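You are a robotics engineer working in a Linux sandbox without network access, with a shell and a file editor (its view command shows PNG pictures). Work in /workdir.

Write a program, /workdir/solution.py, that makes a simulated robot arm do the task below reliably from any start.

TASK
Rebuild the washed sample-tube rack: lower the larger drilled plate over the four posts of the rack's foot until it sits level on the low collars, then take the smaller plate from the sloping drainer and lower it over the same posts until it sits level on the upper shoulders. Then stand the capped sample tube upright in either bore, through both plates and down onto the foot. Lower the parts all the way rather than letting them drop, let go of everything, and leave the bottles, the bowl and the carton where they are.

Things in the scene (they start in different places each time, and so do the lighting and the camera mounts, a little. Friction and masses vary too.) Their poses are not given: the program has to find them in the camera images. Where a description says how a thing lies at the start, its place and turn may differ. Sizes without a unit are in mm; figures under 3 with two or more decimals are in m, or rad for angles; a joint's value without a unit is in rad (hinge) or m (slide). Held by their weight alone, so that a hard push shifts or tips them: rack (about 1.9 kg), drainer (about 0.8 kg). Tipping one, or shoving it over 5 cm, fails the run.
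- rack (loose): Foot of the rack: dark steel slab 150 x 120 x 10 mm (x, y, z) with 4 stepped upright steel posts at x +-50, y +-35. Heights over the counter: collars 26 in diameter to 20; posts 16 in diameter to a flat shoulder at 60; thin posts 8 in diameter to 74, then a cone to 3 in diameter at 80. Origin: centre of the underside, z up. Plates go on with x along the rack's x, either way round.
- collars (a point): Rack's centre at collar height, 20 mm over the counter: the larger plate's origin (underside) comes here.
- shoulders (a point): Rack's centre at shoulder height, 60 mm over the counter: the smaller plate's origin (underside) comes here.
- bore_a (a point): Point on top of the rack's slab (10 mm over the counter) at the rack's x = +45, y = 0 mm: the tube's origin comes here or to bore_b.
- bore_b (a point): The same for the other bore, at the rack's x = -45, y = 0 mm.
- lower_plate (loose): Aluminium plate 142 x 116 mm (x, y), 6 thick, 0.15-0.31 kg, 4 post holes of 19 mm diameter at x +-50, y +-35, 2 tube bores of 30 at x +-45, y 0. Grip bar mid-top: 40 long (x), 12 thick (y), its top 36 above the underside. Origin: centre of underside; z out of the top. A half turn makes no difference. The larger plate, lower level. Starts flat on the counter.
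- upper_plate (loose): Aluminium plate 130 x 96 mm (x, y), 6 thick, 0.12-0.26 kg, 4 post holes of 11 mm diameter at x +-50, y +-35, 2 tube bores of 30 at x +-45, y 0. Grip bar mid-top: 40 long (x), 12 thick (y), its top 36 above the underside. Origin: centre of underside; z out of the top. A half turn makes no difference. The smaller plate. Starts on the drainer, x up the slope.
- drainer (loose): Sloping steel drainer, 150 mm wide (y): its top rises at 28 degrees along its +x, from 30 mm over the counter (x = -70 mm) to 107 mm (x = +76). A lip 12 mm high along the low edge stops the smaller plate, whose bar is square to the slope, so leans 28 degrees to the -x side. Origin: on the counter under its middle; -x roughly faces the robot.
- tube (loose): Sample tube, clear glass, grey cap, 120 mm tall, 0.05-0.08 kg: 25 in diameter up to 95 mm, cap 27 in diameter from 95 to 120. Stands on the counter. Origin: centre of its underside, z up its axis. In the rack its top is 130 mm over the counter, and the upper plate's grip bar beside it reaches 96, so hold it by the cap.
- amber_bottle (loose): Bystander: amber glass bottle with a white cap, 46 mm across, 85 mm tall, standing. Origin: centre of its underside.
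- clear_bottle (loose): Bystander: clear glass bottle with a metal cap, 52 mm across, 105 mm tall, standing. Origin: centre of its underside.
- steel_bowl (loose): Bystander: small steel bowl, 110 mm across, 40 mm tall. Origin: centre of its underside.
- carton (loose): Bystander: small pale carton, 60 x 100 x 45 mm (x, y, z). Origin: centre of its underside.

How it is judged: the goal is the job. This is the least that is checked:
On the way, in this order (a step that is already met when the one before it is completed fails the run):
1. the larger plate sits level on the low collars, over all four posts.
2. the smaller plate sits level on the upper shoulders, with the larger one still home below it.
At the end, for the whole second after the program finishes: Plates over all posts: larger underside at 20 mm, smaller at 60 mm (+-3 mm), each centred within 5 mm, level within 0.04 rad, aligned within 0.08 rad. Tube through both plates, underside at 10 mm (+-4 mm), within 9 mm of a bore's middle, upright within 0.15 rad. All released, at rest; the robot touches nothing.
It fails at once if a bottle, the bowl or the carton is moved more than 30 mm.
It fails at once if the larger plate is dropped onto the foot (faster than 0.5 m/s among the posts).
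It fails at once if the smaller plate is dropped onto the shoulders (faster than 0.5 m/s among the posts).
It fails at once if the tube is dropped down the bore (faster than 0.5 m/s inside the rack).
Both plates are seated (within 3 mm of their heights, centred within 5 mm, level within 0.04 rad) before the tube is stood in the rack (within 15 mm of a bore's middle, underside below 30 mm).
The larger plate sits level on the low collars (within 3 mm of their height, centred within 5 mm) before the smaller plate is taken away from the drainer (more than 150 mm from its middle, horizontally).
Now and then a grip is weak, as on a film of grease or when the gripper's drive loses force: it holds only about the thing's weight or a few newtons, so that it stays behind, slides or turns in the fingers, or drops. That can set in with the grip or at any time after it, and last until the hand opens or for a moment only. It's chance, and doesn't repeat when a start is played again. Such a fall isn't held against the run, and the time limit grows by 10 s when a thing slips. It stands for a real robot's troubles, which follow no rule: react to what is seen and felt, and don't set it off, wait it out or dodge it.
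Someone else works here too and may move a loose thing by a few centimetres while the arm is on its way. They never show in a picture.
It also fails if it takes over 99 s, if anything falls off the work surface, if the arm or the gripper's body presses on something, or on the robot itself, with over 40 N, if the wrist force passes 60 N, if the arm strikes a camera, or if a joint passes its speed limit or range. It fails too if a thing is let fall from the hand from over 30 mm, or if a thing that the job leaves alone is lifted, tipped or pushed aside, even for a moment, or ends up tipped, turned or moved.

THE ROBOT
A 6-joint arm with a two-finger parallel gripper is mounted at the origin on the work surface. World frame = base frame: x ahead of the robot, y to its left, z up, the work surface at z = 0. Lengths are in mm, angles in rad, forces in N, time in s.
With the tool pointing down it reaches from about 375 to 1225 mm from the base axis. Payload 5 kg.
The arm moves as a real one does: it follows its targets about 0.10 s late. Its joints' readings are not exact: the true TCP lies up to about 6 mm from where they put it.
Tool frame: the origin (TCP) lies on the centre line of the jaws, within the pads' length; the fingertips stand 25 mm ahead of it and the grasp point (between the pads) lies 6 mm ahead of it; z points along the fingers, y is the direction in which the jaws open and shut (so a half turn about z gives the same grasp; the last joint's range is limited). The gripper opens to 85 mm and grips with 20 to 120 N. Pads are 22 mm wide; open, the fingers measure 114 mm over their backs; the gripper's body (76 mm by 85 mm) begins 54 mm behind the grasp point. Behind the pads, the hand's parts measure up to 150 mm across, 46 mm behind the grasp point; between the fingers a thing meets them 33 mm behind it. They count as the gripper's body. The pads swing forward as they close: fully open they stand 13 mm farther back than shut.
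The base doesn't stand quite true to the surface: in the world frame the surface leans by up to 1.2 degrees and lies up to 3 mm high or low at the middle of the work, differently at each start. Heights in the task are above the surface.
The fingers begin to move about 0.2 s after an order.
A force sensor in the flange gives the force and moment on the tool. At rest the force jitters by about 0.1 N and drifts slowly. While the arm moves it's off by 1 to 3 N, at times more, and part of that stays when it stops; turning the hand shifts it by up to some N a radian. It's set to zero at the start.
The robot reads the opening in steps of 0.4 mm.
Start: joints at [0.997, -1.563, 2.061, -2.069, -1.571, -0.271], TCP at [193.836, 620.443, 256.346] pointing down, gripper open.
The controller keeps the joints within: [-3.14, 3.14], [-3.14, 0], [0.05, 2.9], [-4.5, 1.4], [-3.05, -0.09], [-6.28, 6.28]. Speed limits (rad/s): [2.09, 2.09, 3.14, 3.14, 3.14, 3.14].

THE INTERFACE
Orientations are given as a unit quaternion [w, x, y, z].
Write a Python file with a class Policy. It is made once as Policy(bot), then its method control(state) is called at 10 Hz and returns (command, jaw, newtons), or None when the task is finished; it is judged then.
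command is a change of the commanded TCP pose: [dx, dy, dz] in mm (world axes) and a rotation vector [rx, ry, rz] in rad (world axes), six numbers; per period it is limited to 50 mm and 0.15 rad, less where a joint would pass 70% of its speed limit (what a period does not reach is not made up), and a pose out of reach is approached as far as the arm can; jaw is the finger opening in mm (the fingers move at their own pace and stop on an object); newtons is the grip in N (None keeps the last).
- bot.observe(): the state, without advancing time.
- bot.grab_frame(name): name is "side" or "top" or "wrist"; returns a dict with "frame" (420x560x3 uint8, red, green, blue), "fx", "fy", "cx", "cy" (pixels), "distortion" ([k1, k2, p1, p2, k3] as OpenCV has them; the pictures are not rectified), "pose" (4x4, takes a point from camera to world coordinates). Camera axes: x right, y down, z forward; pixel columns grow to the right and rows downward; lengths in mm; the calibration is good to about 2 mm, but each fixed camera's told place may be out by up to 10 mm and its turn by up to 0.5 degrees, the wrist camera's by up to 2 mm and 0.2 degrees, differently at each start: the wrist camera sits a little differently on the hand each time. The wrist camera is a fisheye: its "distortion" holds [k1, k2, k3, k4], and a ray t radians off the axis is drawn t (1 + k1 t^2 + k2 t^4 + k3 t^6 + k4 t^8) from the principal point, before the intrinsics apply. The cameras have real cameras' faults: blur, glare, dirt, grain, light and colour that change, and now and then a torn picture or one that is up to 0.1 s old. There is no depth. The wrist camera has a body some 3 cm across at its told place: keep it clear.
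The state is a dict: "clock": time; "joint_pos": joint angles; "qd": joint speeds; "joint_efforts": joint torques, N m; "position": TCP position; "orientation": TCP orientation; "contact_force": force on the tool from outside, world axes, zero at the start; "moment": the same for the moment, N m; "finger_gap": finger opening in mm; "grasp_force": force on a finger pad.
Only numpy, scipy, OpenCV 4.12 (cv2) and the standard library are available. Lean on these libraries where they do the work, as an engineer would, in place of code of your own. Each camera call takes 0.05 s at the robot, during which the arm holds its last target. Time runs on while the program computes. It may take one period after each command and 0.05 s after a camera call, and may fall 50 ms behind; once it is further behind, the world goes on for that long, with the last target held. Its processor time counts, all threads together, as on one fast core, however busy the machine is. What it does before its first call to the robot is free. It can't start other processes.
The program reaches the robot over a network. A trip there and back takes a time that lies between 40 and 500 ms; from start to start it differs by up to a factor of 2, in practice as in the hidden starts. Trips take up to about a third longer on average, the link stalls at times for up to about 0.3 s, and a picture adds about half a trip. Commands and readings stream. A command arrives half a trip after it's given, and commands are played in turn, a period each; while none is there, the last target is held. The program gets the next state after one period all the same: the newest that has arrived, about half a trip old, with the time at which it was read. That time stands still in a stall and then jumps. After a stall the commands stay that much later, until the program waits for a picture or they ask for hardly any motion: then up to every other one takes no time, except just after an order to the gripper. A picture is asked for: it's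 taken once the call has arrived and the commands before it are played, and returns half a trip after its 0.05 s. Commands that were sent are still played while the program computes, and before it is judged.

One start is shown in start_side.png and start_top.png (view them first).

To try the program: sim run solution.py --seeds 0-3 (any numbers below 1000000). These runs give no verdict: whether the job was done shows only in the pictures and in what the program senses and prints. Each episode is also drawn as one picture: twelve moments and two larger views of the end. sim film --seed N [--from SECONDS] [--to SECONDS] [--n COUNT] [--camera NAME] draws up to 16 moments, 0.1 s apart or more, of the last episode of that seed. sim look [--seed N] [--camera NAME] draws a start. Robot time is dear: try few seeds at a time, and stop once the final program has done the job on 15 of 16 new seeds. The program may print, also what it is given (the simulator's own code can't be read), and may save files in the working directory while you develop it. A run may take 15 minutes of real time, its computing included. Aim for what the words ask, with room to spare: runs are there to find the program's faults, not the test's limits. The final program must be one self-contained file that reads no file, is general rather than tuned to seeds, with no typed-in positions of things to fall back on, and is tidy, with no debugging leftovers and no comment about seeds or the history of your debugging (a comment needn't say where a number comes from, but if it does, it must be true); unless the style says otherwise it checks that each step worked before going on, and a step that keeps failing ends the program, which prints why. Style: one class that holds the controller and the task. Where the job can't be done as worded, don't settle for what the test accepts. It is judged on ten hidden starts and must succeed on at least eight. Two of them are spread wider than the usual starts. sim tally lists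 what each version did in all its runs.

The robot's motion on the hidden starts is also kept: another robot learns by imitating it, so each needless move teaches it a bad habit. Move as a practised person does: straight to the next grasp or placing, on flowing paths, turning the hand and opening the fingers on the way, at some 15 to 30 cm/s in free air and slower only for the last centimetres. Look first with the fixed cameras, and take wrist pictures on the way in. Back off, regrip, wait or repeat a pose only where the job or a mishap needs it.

View /workdir/start_side.png

View /workdir/start_top.png

```bash
cd /workdir; ls -la; sim --help; sim run --help; sim look --help; sim film --help; nproc; python3 -c "import cv2,scipy,numpy;print(cv2.__version__,scipy.__version__,numpy.__version__)"; python3 -c "import matplotlib"
```

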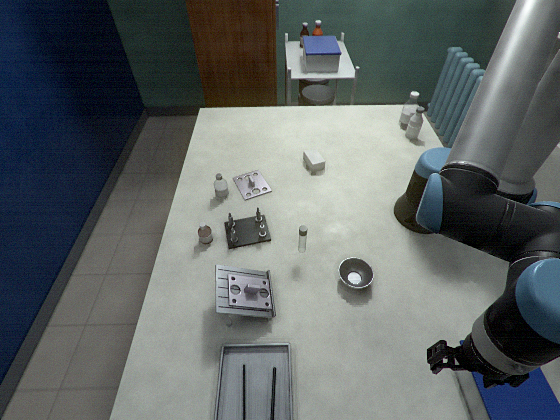

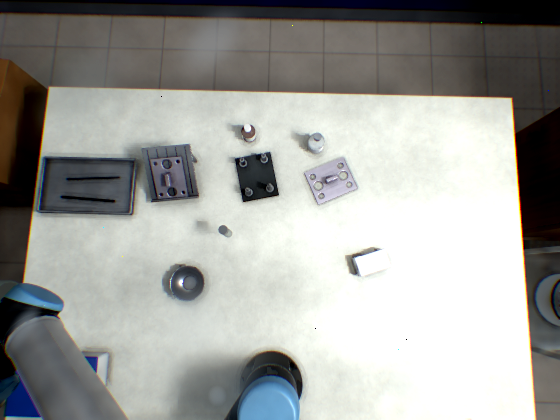

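```text
total 664
drwxr-xr-x  3 agent agent   4096 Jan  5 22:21 .
drwxr-xr-x 23 root  root    4096 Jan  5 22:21 ..
drwxr-xr-x  2 agent agent   4096 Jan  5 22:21 pics
-rw-r--r--  1 agent agent 446668 Jan  1  1970 start_side.png
-rw-r--r--  1 agent agent 213794 Jan  1  1970 start_top.png
usage: sim [-h] {run,look,film,tally} ...

positional arguments:
  {run,look,film,tally}

options:
  -h, --help            show this help message and exit
usage: sim run [-h] [--seeds SEEDS] [--film] program

positional arguments:
  program

options:
  -h, --help     show this help message and exit
  --seeds SEEDS
  --film
usage: sim look [-h] [--seed SEED] [--camera CAMERA]

options:
  -h, --help       show this help message and exit
  --seed SEED
  --camera CAMERA
usage: sim film [-h] [--seed SEED] [--from START] [--to STOP] [--n N]
                [--camera CAMERA]

options:
  -h, --help       show this help message and exit
  --seed SEED
  --from START
  --to STOP
  --n N
  --camera CAMERA
4
4.12.0 1.16.1 2.3.5
Traceback (most recent call last):
  File "<string>", line 1, in <module>
    import matplotlib
ModuleNotFoundError: No module named 'matplotlib'
```

```bash
cd /workdir; for s in 1 2 3; do sim look --seed $s --camera top; done; sim look --seed 1 --camera wrist; sim look --seed 1;  ls pics; sim tally
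```

```text
picture: /workdir/pics/look_1.png
picture: /workdir/pics/look_2.png
picture: /workdir/pics/look_3.png
picture: /workdir/pics/look_4.png
picture: /workdir/pics/look_5.png
look_1.png
look_2.png
look_3.png
look_4.png
look_5.png
no runs yet
```

```bash
cd /workdir; for s in 4 5 6 7 8 9 10 ; do sim look --seed $s --camera top; done; python3 -c "
import cv2,numpy as np
im=[cv2.imread(f'pics/look_{i}.png') for i in range(1,13)]
print([i.shape for i in im])
cv2.imwrite('m.png',np.vstack([np.hstack(im[i*3:i*3+3]) for i in range(4)]))"
```

View /workdir/m.png

```text
picture: /workdir/pics/look_6.png
picture: /workdir/pics/look_7.png
picture: /workdir/pics/look_8.png
picture: /workdir/pics/look_9.png
picture: /workdir/pics/look_10.png
picture: /workdir/pics/look_11.png
picture: /workdir/pics/look_12.png
[(420, 560, 3), (420, 560, 3), (420, 560, 3), (420, 560, 3), (420, 560, 3), (420, 560, 3), (420, 560, 3), (420, 560, 3), (420, 560, 3), (420, 560, 3), (420, 560, 3), (420, 560, 3)]
```

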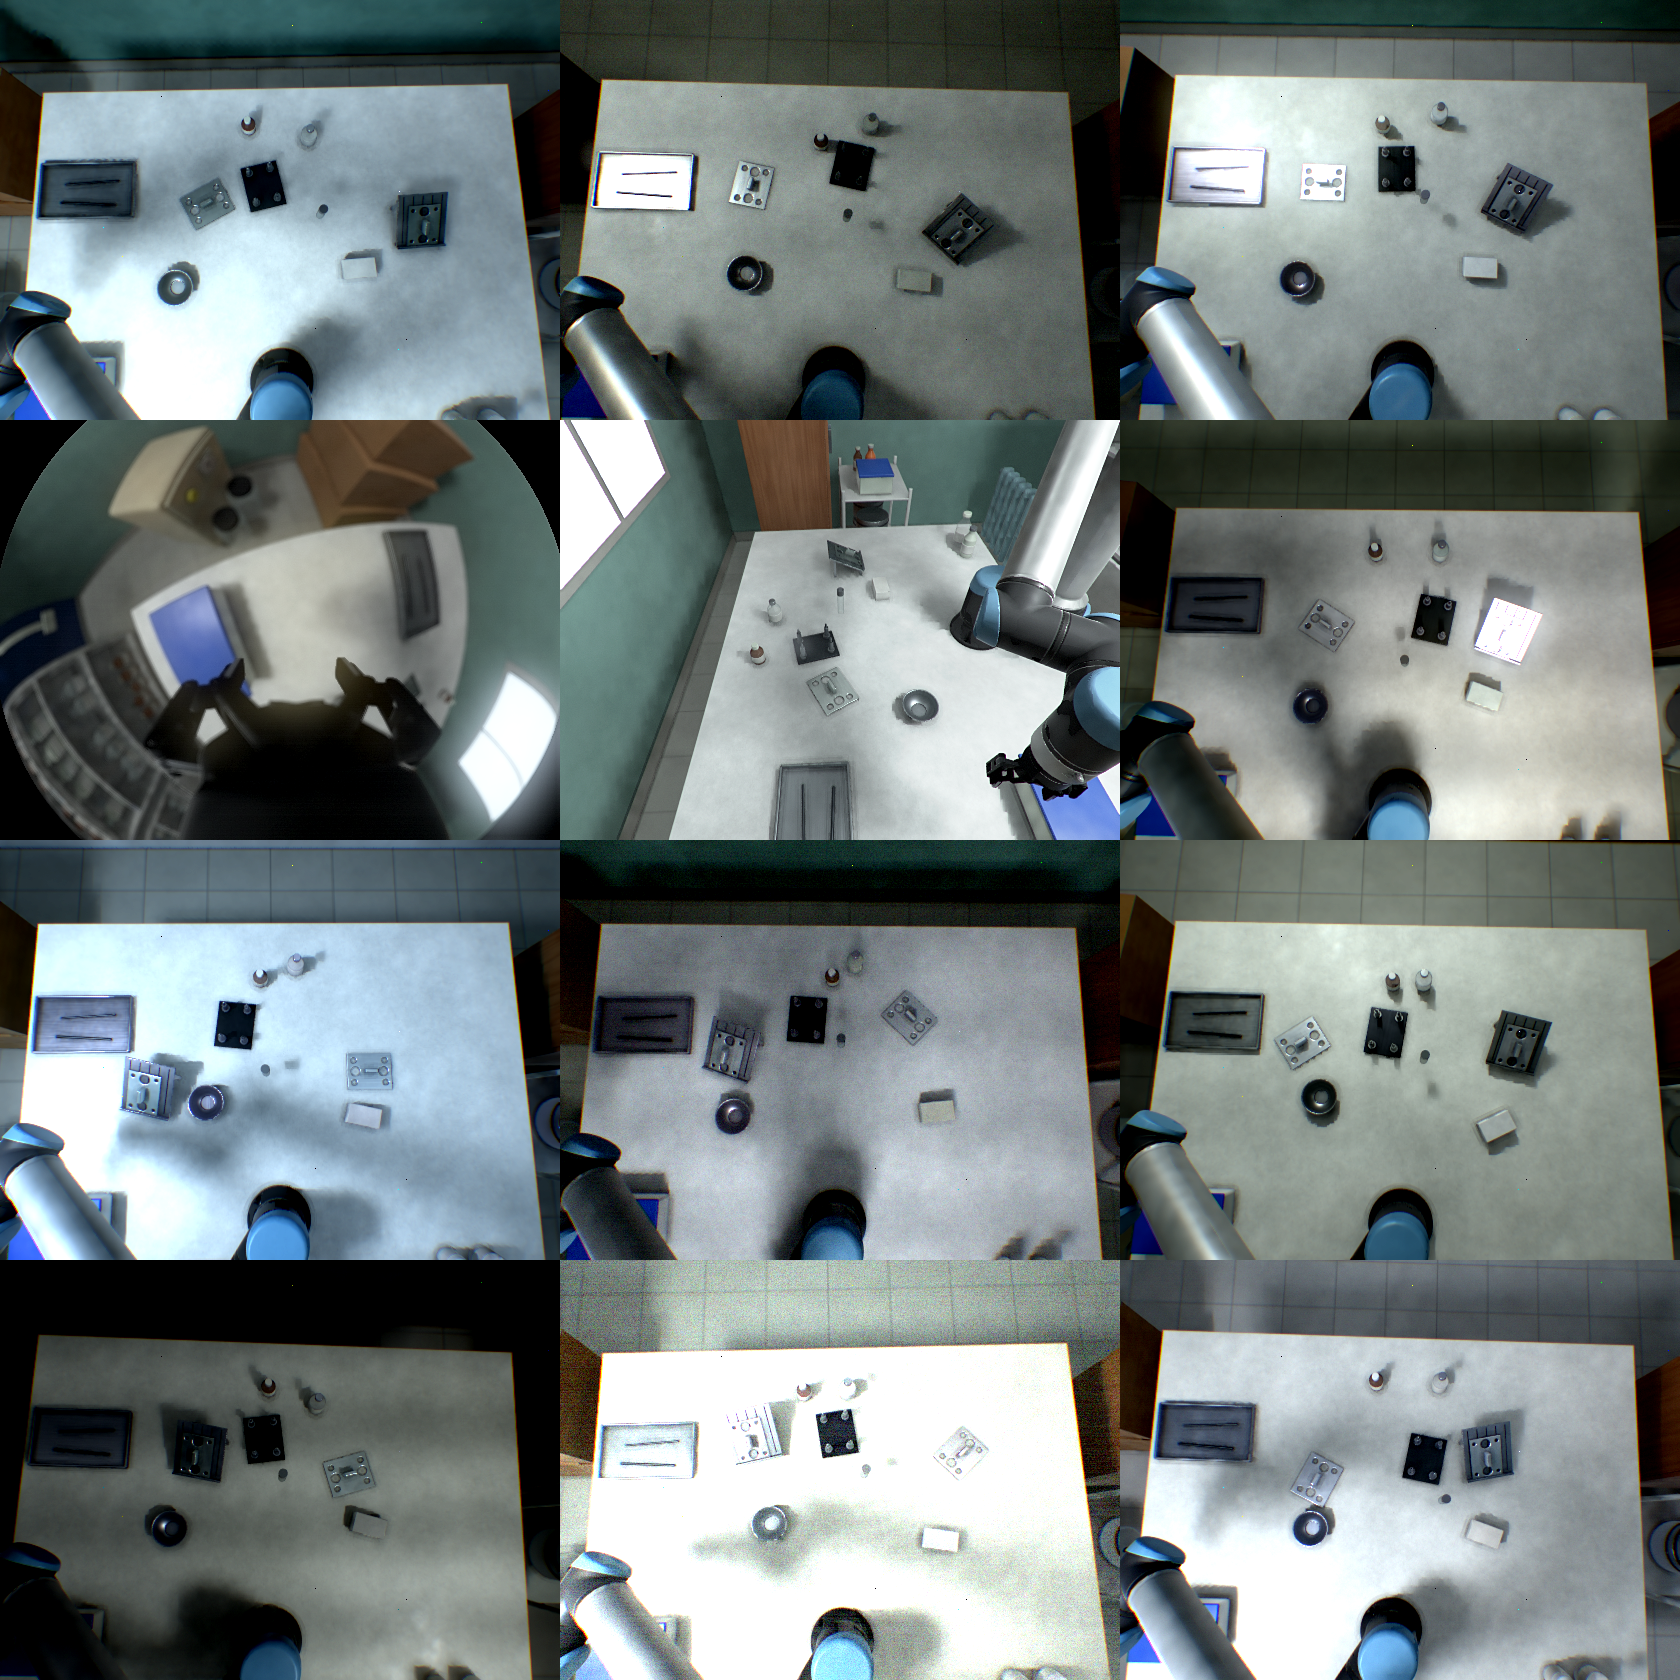

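```bash
cd /workdir; mkdir -p data; cat > probe.py <<'E'
import numpy as np, pickle, time, os, glob
np.set_printoptions(precision=3,suppress=True)
class Policy:
    def __init__(s,bot):
        s.bot=bot
        st=bot.observe(); 
        d={'st':st}
        for n in ['top','side','wrist']:
            d[n]=bot.grab_frame(n)
            print(n,bot.observe()['clock'])
        d['top2']=bot.grab_frame('top')
        k=0
        while True:
            try: f=open(f'data/start_{k}.pkl','xb');break
            except FileExistsError: k+=1
        pickle.dump(d,f);f.close();print('saved',k)
        if k<2:
            print(st)
            for n in ['top','side','wrist']: print({a:b for a,b in d[n].items() if a!='frame'})
    def control(s,st): return None
E
time sim run probe.py --seeds 0-11
```

```text
seed 0: ran (1.96 s)
  peaks (forces smoothed over 0.04 s; joint_speed as a share of its limit): {'wrist_N': 0.03, 'joint_speed': 0.0}
  printed:
    top 0.1333
    side 0.3
    wrist 0.4667
    saved 3
seed 1: ran (1.94 s)
  peaks (forces smoothed over 0.04 s; joint_speed as a share of its limit): {'wrist_N': 0.03, 'joint_speed': 0.0}
  printed:
    top 0.125
    side 0.2833
    wrist 0.45
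    saved 1
    {'clock': 0.0, 'joint_pos': array([ 0.997, -1.563,  2.061, -2.069, -1.571, -0.271]), 'qd': array([-0.   ,  0.   , -0.001, -0.   ,  0.001,  0.001]), 'joint_efforts': array([ -0.895, -41.617, -41.507,  -4.143,  -0.008,   0.02 ]), 'position': array([193.836, 620.444, 256.346]), 'orientation': array([-0.   ,  0.806,  0.592,  0.   ]), 'contact_force': array([0., 0., 0.]), 'moment': array([0.007, 0.005, 0.003]), 'grasp_force': 0.0, 'finger_gap': 85.43999999999998}
    {'fx': 379.955625, 'fy': 379.955625, 'cx': 281.236875, 'cy': 211.263125, 'distortion': array([0., 0., 0., 0., 0.]), 'pose': array([[  -0.02 ,   -0.989,    0.146,  330.885],
           [  -1.   ,    0.02 ,    0.002,    0.945],
           [  -0.005,   -0.146,   -0.989, 1216.284],
           [   0.   ,    0.   ,    0.   ,    1.   ]])}
    {'fx': 320.55625000000003, 'fy': 320.6525, 'cx': 281.67, 'cy': 203.83875, 'distortion': array([-0.033,  0.037, -0.   , -0.   , -0.013]), 'pose': array([[ -0.999,   0.03 ,  -0.034, 542.446],
           [  0.046,   0.716,  -0.696, 798.813],
           [  0.003,  -0.697,  -0.717, 890.305],
           [  0.   ,   0.   ,   0.   ,   1.   ]])}
    {'fx': 156.57250000000002, 'fy': 156.57250000000002, 'cx': 281.02250000000004, 'cy': 213.05833333333334, 'distortion': array([ 0.073, -0.028,  0.003, -0.   ]), 'pose': array([[  0.954,  -0.288,  -0.079, 204.729],
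           [ -0.299,  -0.921,  -0.251, 687.263],
           [ -0.   ,   0.263,  -0.965, 374.607],
           [  0.   ,   0.   ,   0.   ,   1.   ]])}
seed 2: ran (2.21 s)
  peaks (forces smoothed over 0.04 s; joint_speed as a share of its limit): {'wrist_N': 0.02, 'joint_speed': 0.0}
  printed:
    top 0.1667
    side 0.4
    wrist 0.6333
    saved 2
seed 3: ran (2.02 s)
  peaks (forces smoothed over 0.04 s; joint_speed as a share of its limit): {'wrist_N': 0.03, 'joint_speed': 0.0}
  printed:
    top 0.1417
    side 0.3167
    wrist 0.5
    saved 0
    {'clock': 0.0, 'joint_pos': array([ 0.997, -1.563,  2.061, -2.069, -1.571, -0.271]), 'qd': array([-0.   ,  0.   ,  0.   ,  0.001, -0.   , -0.001]), 'joint_efforts': array([  1.084, -43.57 , -40.941,  -4.07 ,   0.036,  -0.003]), 'position': array([193.835, 620.444, 256.346]), 'orientation': array([-0.   ,  0.806,  0.592,  0.   ]), 'contact_force': array([0., 0., 0.]), 'moment': array([-0.006,  0.001,  0.004]), 'grasp_force': 0.0, 'finger_gap': 85.43999999999998}
    {'fx': 379.955625, 'fy': 379.955625, 'cx': 281.236875, 'cy': 211.263125, 'distortion': array([0., 0., 0., 0., 0.]), 'pose': array([[   0.024,   -0.989,    0.147,  314.033],
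           [  -1.   ,   -0.022,    0.014,   -8.92 ],
           [  -0.01 ,   -0.147,   -0.989, 1217.526],
           [   0.   ,    0.   ,    0.   ,    1.   ]])}
    {'fx': 320.55625000000003, 'fy': 320.6525, 'cx': 281.67, 'cy': 203.83875, 'distortion': array([-0.033,  0.037, -0.   , -0.   , -0.013]), 'pose': array([[ -1.   ,   0.019,   0.001, 489.978],
           [  0.013,   0.696,  -0.718, 806.542],
           [ -0.014,  -0.718,  -0.696, 881.952],
           [  0.   ,   0.   ,   0.   ,   1.   ]])}
    {'fx': 156.57250000000002, 'fy': 156.57250000000002, 'cx': 281.02250000000004, 'cy': 213.05833333333334, 'distortion': array([ 0.073, -0.028,  0.003, -0.   ]), 'pose': array([[  0.954,  -0.288,  -0.079, 204.728],
           [ -0.299,  -0.921,  -0.251, 687.263],
           [ -0.   ,   0.263,  -0.965, 374.608],
           [  0.   ,   0.   ,   0.   ,   1.   ]])}
seed 4: ran (2.08 s)
  peaks (forces smoothed over 0.04 s; joint_speed as a share of its limit): {'wrist_N': 0.03, 'joint_speed': 0.0}
  printed:
    top 0.1583
    side 0.3417
    wrist 0.5417
    saved 5
seed 5: ran (1.91 s)
  peaks (forces smoothed over 0.04 s; joint_speed as a share of its limit): {'wrist_N': 0.04, 'joint_speed': 0.0}
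  printed:
    top 0.1167
    side 0.275
    wrist 0.425
    saved 6
seed 6: ran (1.95 s)
  peaks (forces smoothed over 0.04 s; joint_speed as a share of its limit): {'wrist_N': 0.03, 'joint_speed': 0.0}
  printed:
    top 0.125
    side 0.2917
    wrist 0.45
    saved 4
seed 7: ran (2.13 s)
  peaks (forces smoothed over 0.04 s; joint_speed as a share of its limit): {'wrist_N': 0.03, 'joint_speed': 0.0}
  printed:
    top 0.1583
    side 0.3583
    wrist 0.5667
    saved 7
seed 8: ran (1.88 s)
  peaks (forces smoothed over 0.04 s; joint_speed as a share of its limit): {'wrist_N': 0.03, 'joint_speed': 0.0}
  printed:
    top 0.1167
    side 0.2583
    wrist 0.4167
    saved 9
seed 9: ran (2.1 s)
  peaks (forces smoothed over 0.04 s; joint_speed as a share of its limit): {'wrist_N': 0.03, 'joint_speed': 0.0}
  printed:
    top 0.15
    side 0.35
    wrist 0.55
    saved 8
seed 10: ran (1.92 s)
  peaks (forces smoothed over 0.04 s; joint_speed as a share of its limit): {'wrist_N': 0.02, 'joint_speed': 0.0}
  printed:
    top 0.125
    side 0.2667
    wrist 0.4333
    saved 10
seed 11: ran (1.96 s)
  peaks (forces smoothed over 0.04 s; joint_speed as a share of its limit): {'wrist_N': 0.03, 'joint_speed': 0.0}
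  printed:
    top 0.1333
    side 0.2833
    wrist 0.4583
    saved 11
12 run

real	0m18.755s
user	0m0.022s
sys	0m0.013s
```

```bash
cd /workdir; python3 -c "
import os
m={3:0,1:1,2:2,0:3,5:4,6:5,4:6,7:7,9:8,8:9,10:10,11:11}
for k,s in m.items(): os.rename(f'data/start_{k}.pkl',f'data/seed_{s}.pkl')
import cv2,numpy as np,pickle
D=[pickle.load(open(f'data/seed_{i}.pkl','rb')) for i in range(12)]
im=[cv2.resize(d['top']['frame'][100:290,110:460],None,fx=2,fy=2,interpolation=cv2.INTER_CUBIC) for d in D]
cv2.imwrite('m.png',np.vstack([np.hstack(im[i*3:i*3+3]) for i in range(4)]))
im=[cv2.resize(d['side']['frame'][110:350,160:400],None,fx=2,fy=2,interpolation=cv2.INTER_CUBIC) for d in D]
cv2.imwrite('m2.png',np.vstack([np.hstack(im[i*4:i*4+4]) for i in range(3)]))
"
```

View /workdir/m.png

View /workdir/m2.png

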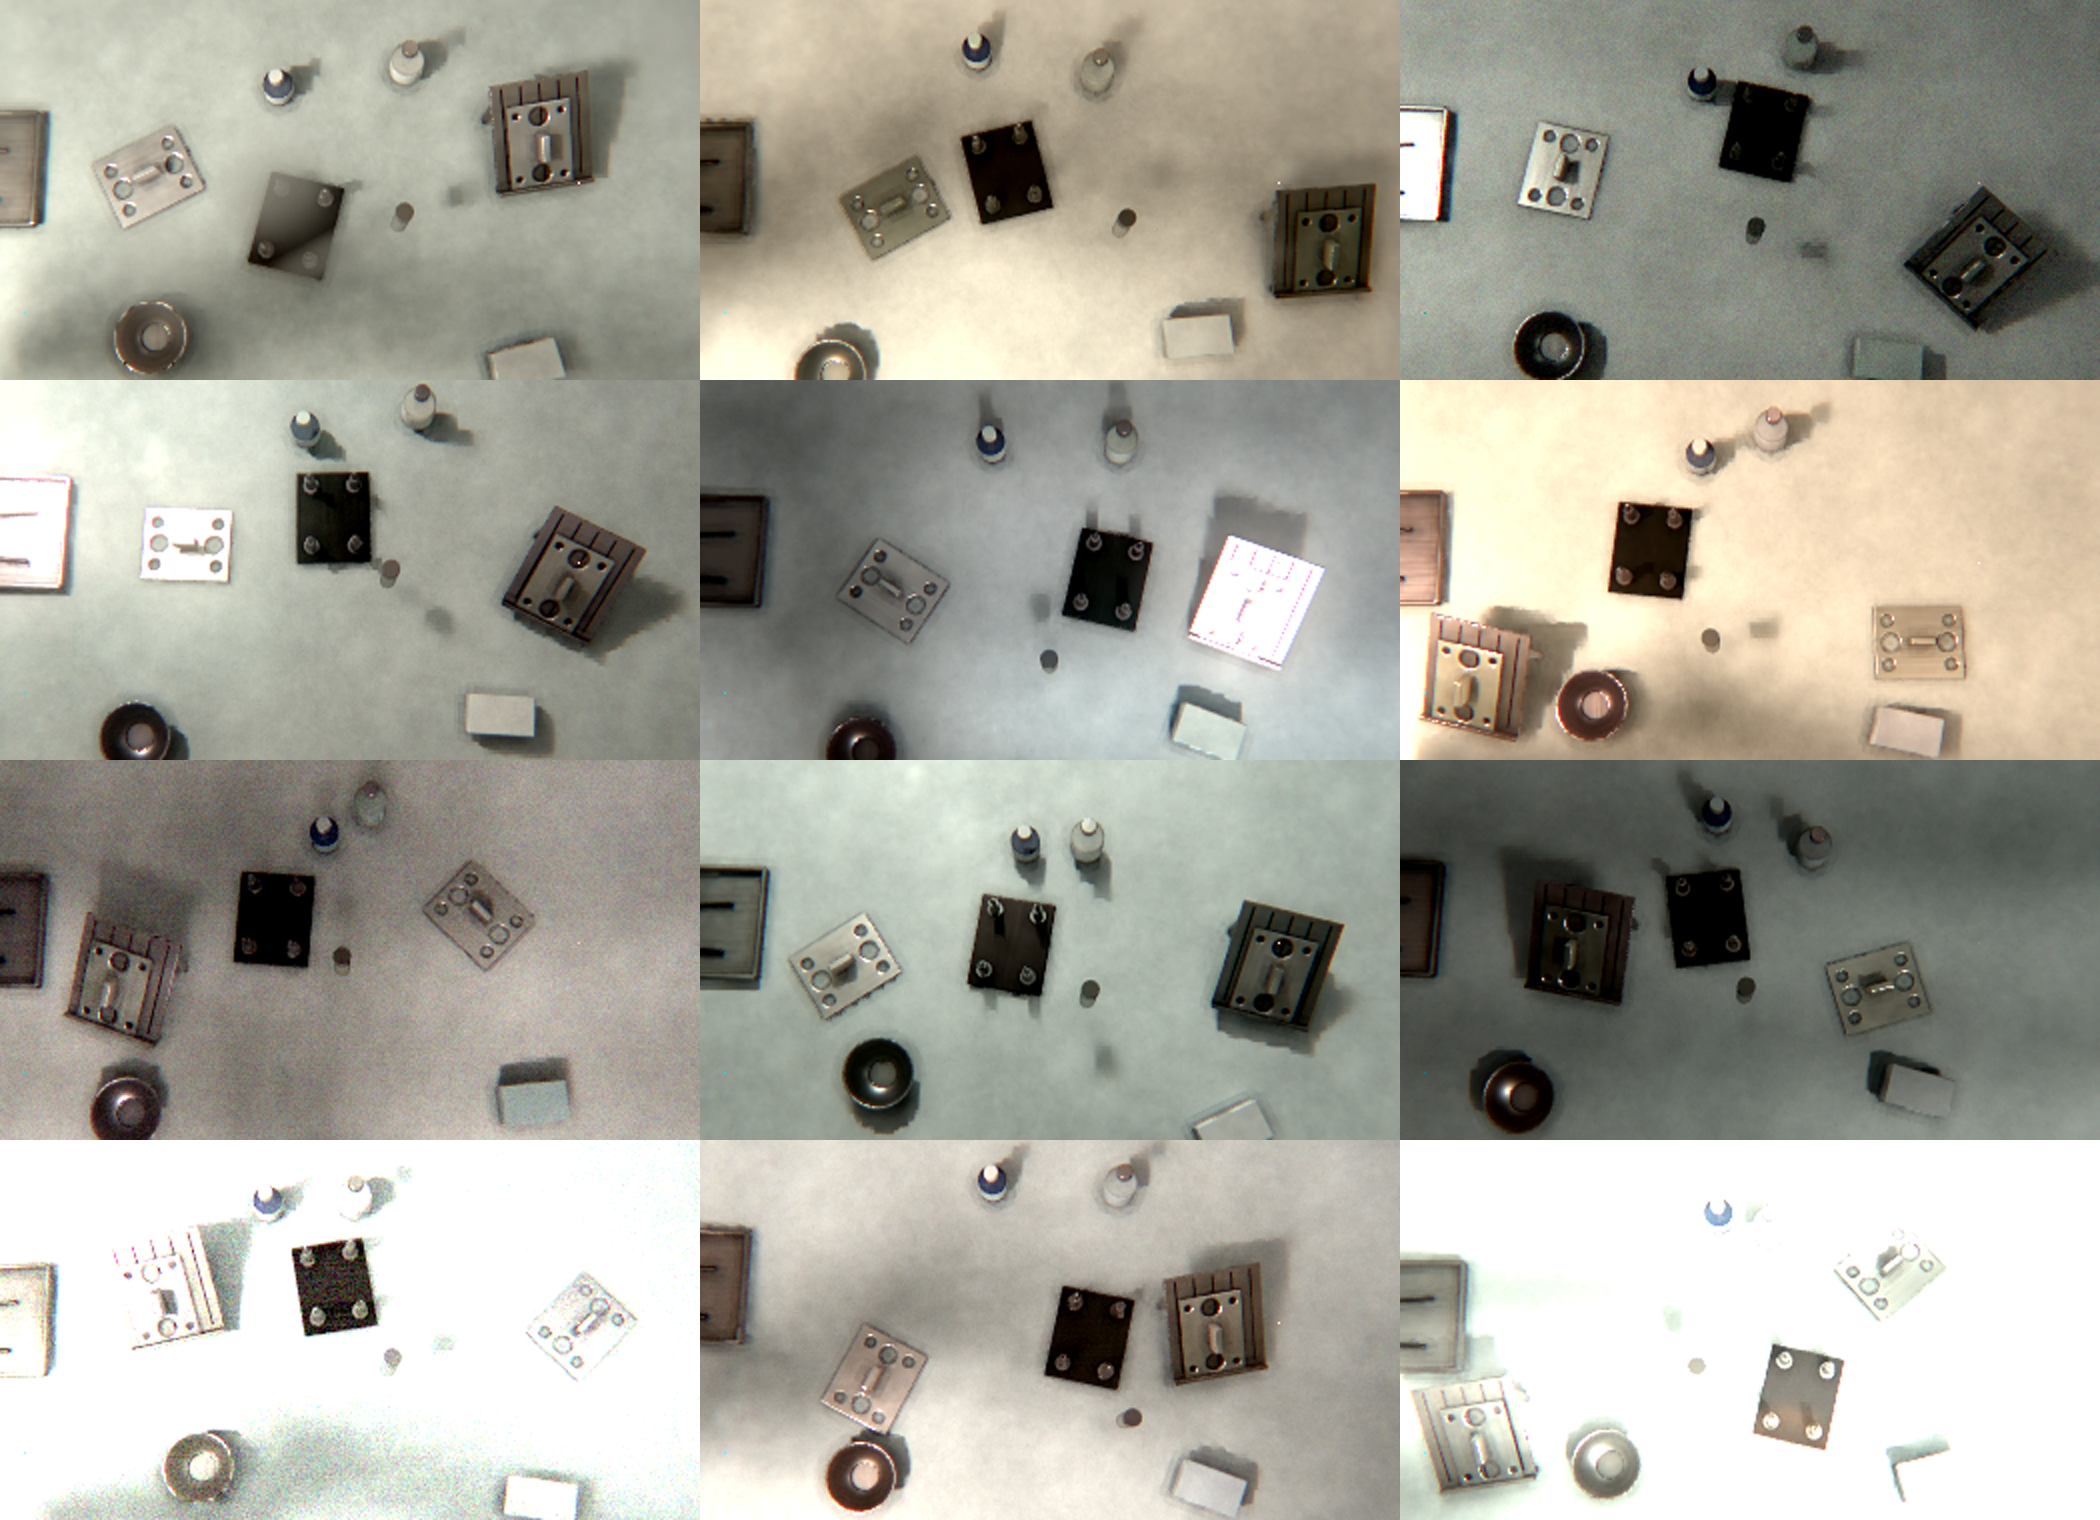

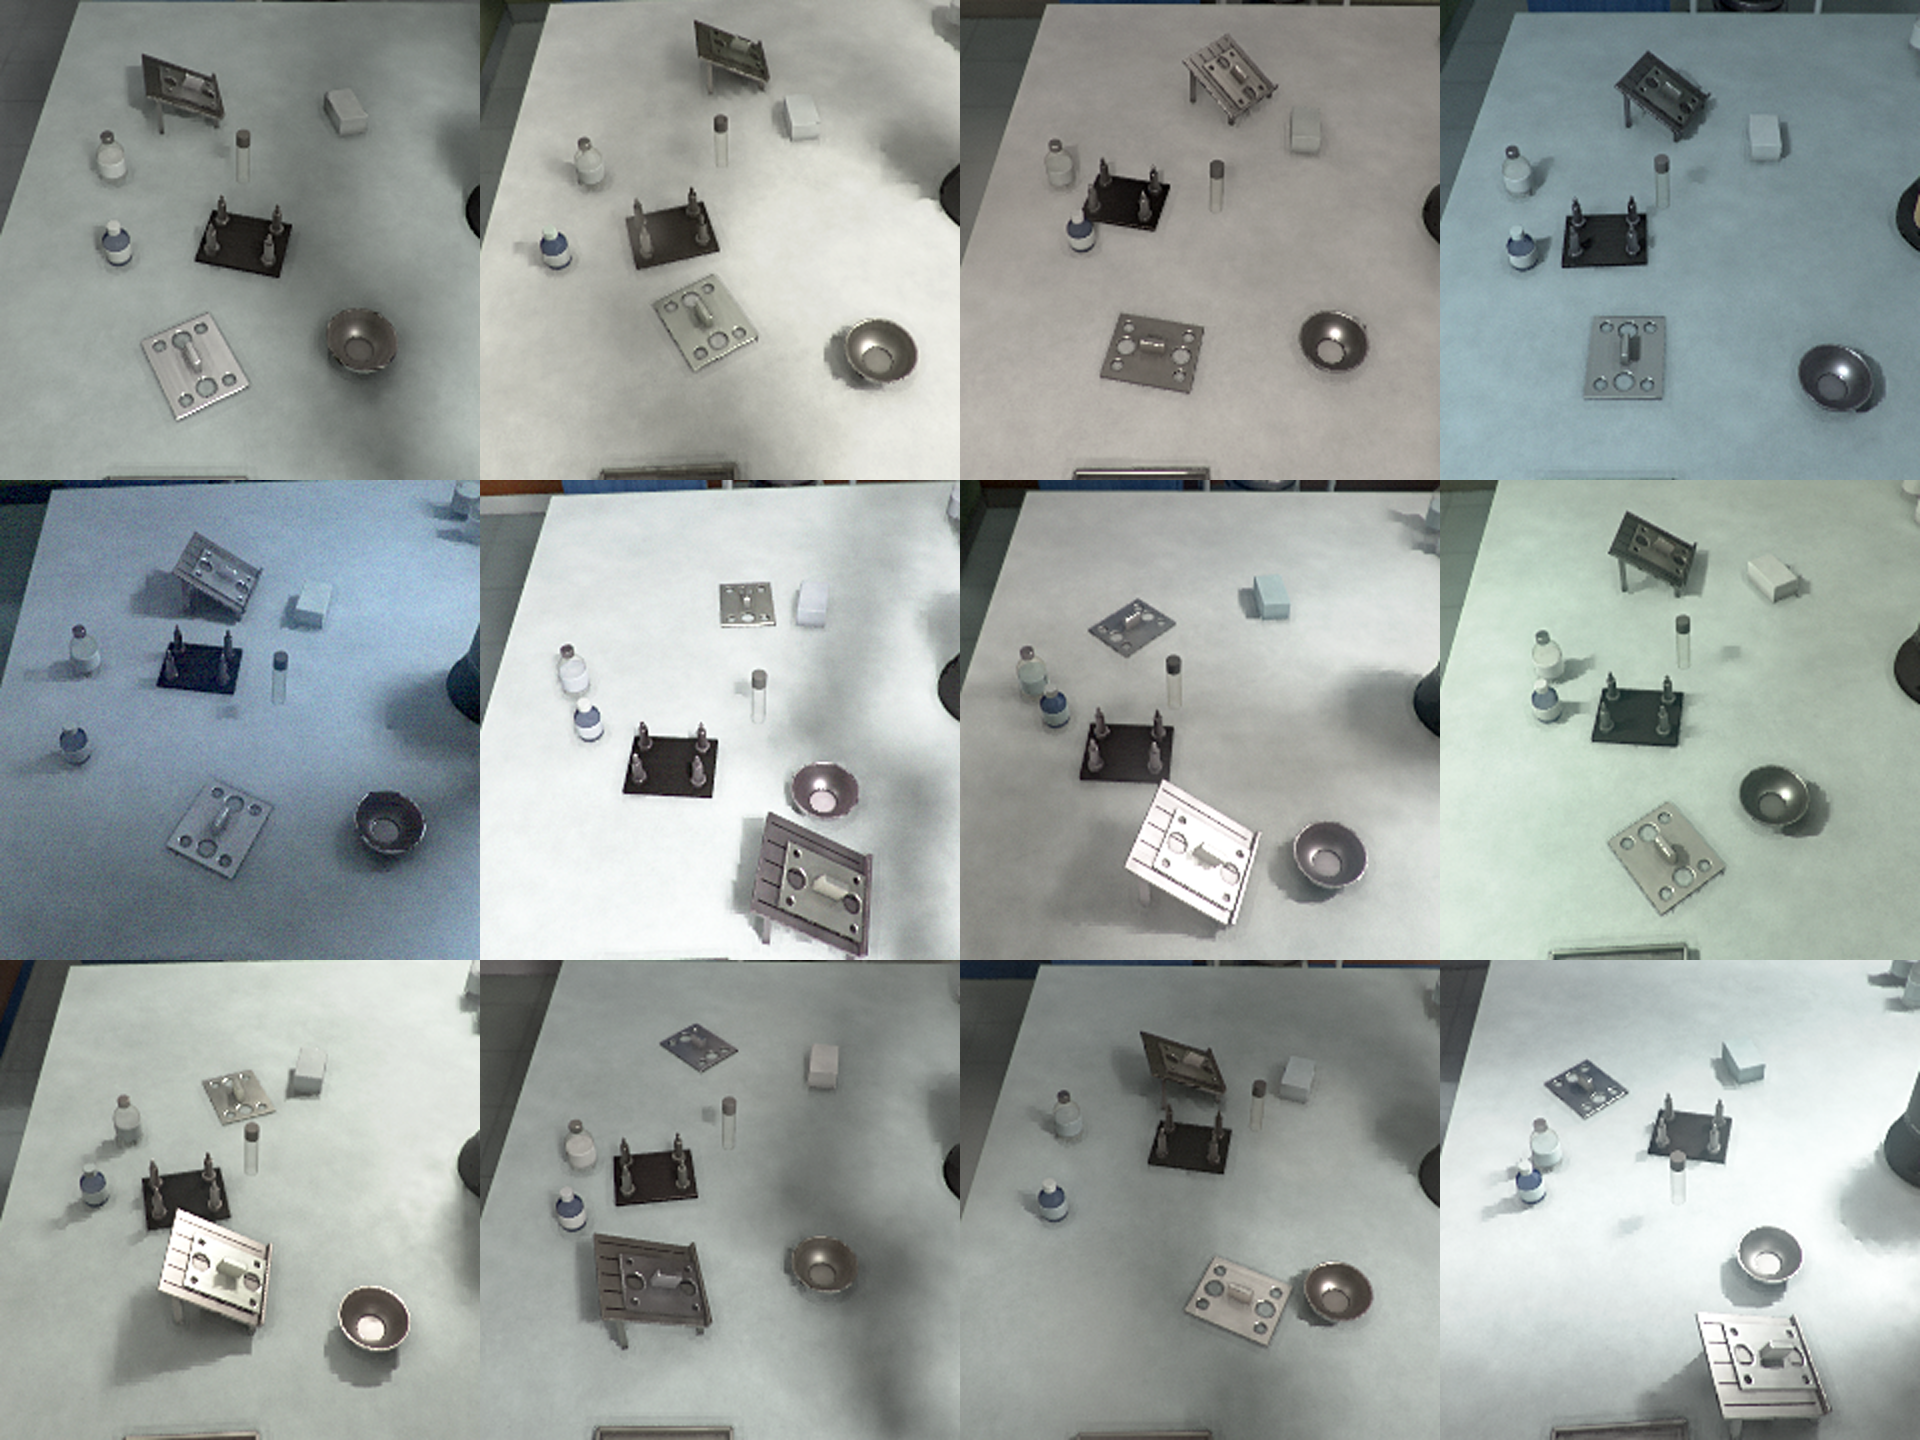

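```bash
cd /workdir; cat > proto.py <<'E'
import numpy as np, cv2, pickle, time
from types import SimpleNamespace as NS
from scipy.spatial.transform import Rotation as Rot
np.set_printoptions(precision=2,suppress=True,linewidth=150)
def pose(p=(0,0,0),r=(0,0,0)):
    T=np.eye(4);T[:3,:3]=cv2.Rodrigues(np.array(r,float))[0];T[:3,3]=p;return T
def app(T,P): return P@T[:3,:3].T+T[:3,3]
def project(v,P):
    c=(P-v.pose[:3,3])@v.pose[:3,:3]; x,y,z=c[...,0],c[...,1],c[...,2];k=v.distortion
    if len(k)==4:
        r=np.hypot(x,y)+1e-9;t=np.arctan2(r,z);q=t*t
        s=t*(1+q*(k[0]+q*(k[1]+q*(k[2]+q*k[3]))))/r;x=x*s;y=y*s
    else:
        x=x/z;y=y/z;q=np.minimum(x*x+y*y,1.5);s=1+q*(k[0]+q*(k[1]+q*k[4]));x=x*s;y=y*s
    return np.stack([v.fx*x+v.cx,v.fy*y+v.cy],-1)
def mkview(d):
    v=NS(**d);v.grey=np.sqrt(cv2.cvtColor(v.frame,cv2.COLOR_RGB2GRAY).astype(np.float32)+10)*24;return v
def rect(hx,hy,z,step):
    P=[];T=[]
    c=np.array([[hx,-hy],[hx,hy],[-hx,hy],[-hx,-hy],[hx,-hy]],float)
    for a,b in zip(c,c[1:]):
        L=np.linalg.norm(b-a);n=max(1,int(L/step))
        for f in (np.arange(n)+.5)/n: P.append([*(a+f*(b-a)),z,*((b-a)/L),0])
    return np.array(P)
def circ(x,y,z,r,n):
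    a=(np.arange(n)+.5)*2*np.pi/n
    return np.c_[x+r*np.cos(a),y+r*np.sin(a),np.full(n,z),-np.sin(a),np.cos(a),0*a]
POSTS=[(50,35),(50,-35),(-50,35),(-50,-35)]
def plate(hx,hy,r): return np.vstack([rect(hx,hy,6,14)]+[circ(x,y,6,r,6 if r>6 else 4) for x,y in POSTS]+[circ(x,0,6,15,10) for x in(45,-45)])
SL=np.radians(28)
slope=pose((-70,0,30),(0,-SL,0))
onD=slope@pose((68,0,0))
def tr(T,M): return np.c_[app(T,M[:,:3]),M[:,3:]@T[:3,:3].T]
M={'lower':plate(71,58,9.5),'rack':np.vstack([rect(75,60,10,12)]+[circ(x,y,20,13,5) for x,y in POSTS]),
 'upper':np.vstack([tr(onD,plate(65,48,5.5)),tr(slope@pose((82,0,0)),rect(83,75,0,20))]),'tube':circ(0,0,115,13.5,16)}
def field(v,xs,ys,z):
    G=np.stack(np.broadcast_arrays(xs[None,:],ys[:,None],float(z)),-1)
    uv=project(v,G).astype(np.float32)
    im=cv2.GaussianBlur(cv2.remap(v.grey,uv,None,cv2.INTER_LINEAR,borderMode=cv2.BORDER_REPLICATE),(0,0),.6)
    gx=cv2.Sobel(im,-1,1,0,scale=1/8);gy=cv2.Sobel(im,-1,0,1,scale=1/8)
    e=gx*gx+gy*gy
    d=e+.5*cv2.blur(e,(5,5))+4
    return [cv2.GaussianBlur(a/d,(0,0),.6) for a in (gx*gx-gy*gy,2*gx*gy)]
def search(v,m,yaws,box,step=3.):
    pad=int(np.hypot(m[:,0],m[:,1]).max()/step)+6
    nx=int((box[1]-box[0])/step);ny=int((box[3]-box[2])/step)
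    xs=box[0]+step*np.arange(-pad,nx+pad);ys=box[2]+step*np.arange(-pad,ny+pad)
    lv=np.round((m[:,2]-m[0,2])/10)*10+m[0,2]
    F={z:field(v,xs,ys,z) for z in set(lv)}
    S=np.zeros((len(yaws),ny,nx),np.float32)
    for s,a in zip(S,yaws):
        q=tr(pose(r=(0,0,a)),m);ang=2*np.arctan2(q[:,3],-q[:,4]);ij=np.round(q[:,:2]/step).astype(int)+pad
        for (i,j),z,c,sn in zip(ij,lv,np.cos(ang)/len(m),np.sin(ang)/len(m)):
            cv2.scaleAdd(F[z][0][j:j+ny,i:i+nx],c,s,s);cv2.scaleAdd(F[z][1][j:j+ny,i:i+nx],sn,s,s)
    return S
box=(380,980,-600,600)
def coarse(top,side,verbose=False):
    out={}
    for n,yaws in [('rack',np.arange(0,np.pi,.1)),('lower',np.arange(0,np.pi,.1)),('upper',np.arange(-1.2,1.21,.1)),('tube',[0])]:
        t=time.process_time()
        A=search(top,M[n],yaws,box);B=search(side,M[n],yaws,box)
        Bd=np.array([cv2.dilate(b,np.ones((15,15))) for b in B]);S=A+Bd
        r=[]
        for _ in range(2):
            k,j,i=np.unravel_index(S.argmax(),S.shape);r.append((box[0]+3*i,box[2]+3*j,yaws[k],A[k,j,i],Bd[k,j,i]));S[:,max(j-15,0):j+15,max(i-15,0):i+15]=-1
        if verbose:print(n,np.array(r[0]),np.array(r[1]),round(time.process_time()-t,2))
        out[n]=pose((r[0][0],r[0][1],0),(0,0,r[0][2]))
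    return out
if __name__=='__main__':
  cv2.setNumThreads(1)
  ims=[]
  for s in range(12):
    d=pickle.load(open(f'data/seed_{s}.pkl','rb'));top=mkview(d['top']);side=mkview(d['side']);print(s)
    o=coarse(top,side,True)
    im=cv2.resize(top.frame[...,::-1],None,fx=2,fy=2)
    for n,T in o.items():
        for u in project(top,app(T,M[n][:,:3])): cv2.circle(im,tuple(np.round(u*2+.5).astype(int)),1,(0,0,255),-1)
    ims.append(im[200:580,220:920])
  cv2.imwrite('m.png',np.vstack([np.hstack(ims[i*3:i*3+3]) for i in range(4)]))
E
python3 proto.py
```

View /workdir/m.png

```text
0
rack [515.    57.     2.9    0.63   0.57] [599.   291.     2.     0.43   0.44] 0.29
lower [596.   297.     2.     0.41   0.43] [518.    57.     2.9    0.27   0.25] 0.16
upper [ 638.   -318.      0.1     0.42    0.23] [593.   285.    -1.1    0.17   0.19] 0.2
tube [ 515.   -105.      0.      0.64    0.43] [ 761.   -117.      0.      0.45    0.41] 0.01
1
rack [593.    60.     0.2    0.59   0.49] [539.   243.     2.1    0.47   0.44] 0.14
lower [539.   243.     2.1    0.33   0.41] [596.    60.     0.2    0.36   0.23] 0.15
upper [ 461.   -423.      0.1     0.41    0.15] [539.   240.    -1.1    0.23   0.19] 0.21
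tube [ 497.   -120.      0.      0.66    0.46] [ 485.   -414.      0.      0.63    0.33] 0.01
2
rack [677.   -45.     2.9    0.52   0.45] [602.   279.     3.     0.48   0.43] 0.15
lower [608.   282.     3.     0.52   0.46] [674.   -45.     2.9    0.24   0.27] 0.16
upper [ 458.   -375.     -0.8     0.44    0.23] [605.   267.    -0.3    0.26   0.11] 0.22
tube [500.   -33.     0.     0.64   0.42] [ 800.   -102.      0.      0.6     0.37] 0.01
3
rack [635.    27.     0.     0.57   0.46] [584.   261.     1.6    0.47   0.46] 0.15
lower [587.   267.     1.6    0.58   0.34] [638.    27.     0.     0.28   0.22] 0.16
upper [ 536.   -336.     -0.5     0.42    0.31] [623.    36.     0.     0.23   0.11] 0.21
tube [ 806.   -108.      0.      0.6     0.46] [530.   -63.     0.     0.57   0.43] 0.01
4
rack [554.   -99.     2.9    0.64   0.41] [530.   249.     1.     0.46   0.4 ] 0.13
lower [533.   249.     1.     0.48   0.48] [557.   -99.     2.9    0.32   0.22] 0.15
upper [ 509.   -318.     -0.3     0.2     0.26] [530.   243.     1.     0.24   0.14] 0.23
tube [413.    -6.     0.     0.67   0.51] [536.   261.     0.     0.46   0.36] 0.01
5
rack [593.   135.     3.     0.64   0.5 ] [ 434.   -288.      1.6     0.53    0.36] 0.14
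lower [ 437.  -285.     1.6    0.4    0.4] [593.   135.     3.     0.34   0.22] 0.17
upper [392.   399.    -0.2    0.36   0.35] [380.   345.    -0.2    0.1    0.24] 0.24
tube [437.    33.     0.     0.62   0.46] [416.   381.     0.     0.47   0.44] 0.01
6
rack [620.    93.     3.1    0.65   0.51] [ 629.   -234.      0.8     0.49    0.5 ] 0.14
lower [ 626.   -237.      0.8     0.36    0.47] [620.    96.     3.1    0.34   0.2 ] 0.14
upper [509.   324.    -0.3    0.33   0.32] [530.   387.    -0.3    0.13   0.18] 0.23
tube [542.   -15.     0.     0.61   0.5 ] [557.   120.     0.     0.55   0.27] 0.01
7
rack [572.    60.     3.     0.58   0.56] [527.   327.     2.2    0.46   0.48] 0.14
lower [533.   330.     2.2    0.45   0.4 ] [578.    60.     3.     0.26   0.2 ] 0.16
upper [ 536.   -342.     -0.2     0.53    0.29] [530.   333.    -1.     0.16   0.21] 0.26
tube [485.   -63.     0.     0.63   0.46] [512.    93.     0.     0.53   0.35] 0.01
8
rack [ 506.   -243.      1.9     0.5     0.48] [617.    33.     0.1    0.58   0.39] 0.15
lower [ 509.   -246.      1.9     0.39    0.32] [557.   252.     3.     0.32   0.15] 0.17
upper [560.   231.    -0.2    0.39   0.36] [605.    42.     0.1    0.18   0.17] 0.23
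tube [494.   -27.     0.     0.62   0.53] [581.   222.     0.     0.54   0.28] 0.01
9
rack [653.     6.     0.1    0.55   0.38] [ 578.   -393.      2.3     0.41    0.24] 0.15
lower [ 578.   -393.      2.3     0.31    0.3 ] [656.     6.     0.2    0.31   0.25] 0.16
upper [635.   279.     0.2    0.29   0.29] [656.    15.     0.1    0.18   0.1 ] 0.24
tube [518.   -78.     0.     0.61   0.42] [ 536.   -156.      0.      0.47    0.26] 0.01
10
rack [533.   -93.     3.     0.63   0.5 ] [458.   249.     2.7    0.47   0.42] 0.14
lower [455.   252.     2.7    0.46   0.51] [536.   -93.     3.     0.34   0.22] 0.17
upper [ 548.   -276.      0.2     0.45    0.23] [467.   270.    -0.5    0.13   0.22] 0.25
tube [ 401.   -150.      0.      0.67    0.38] [ 470.   -111.      0.      0.58    0.31] 0.01
11
rack [452.   -81.     2.9    0.66   0.48] [ 662.   -234.      2.3     0.28    0.48] 0.14
lower [ 665.   -240.      2.3     0.29    0.4 ] [449.   -81.     2.9    0.39   0.2 ] 0.18
upper [386.   405.     0.1    0.32   0.3 ] [431.   414.     0.1    0.08   0.27] 0.25
tube [485.    75.     0.     0.64   0.51] [449.   402.     0.     0.45   0.39] 0.01
```

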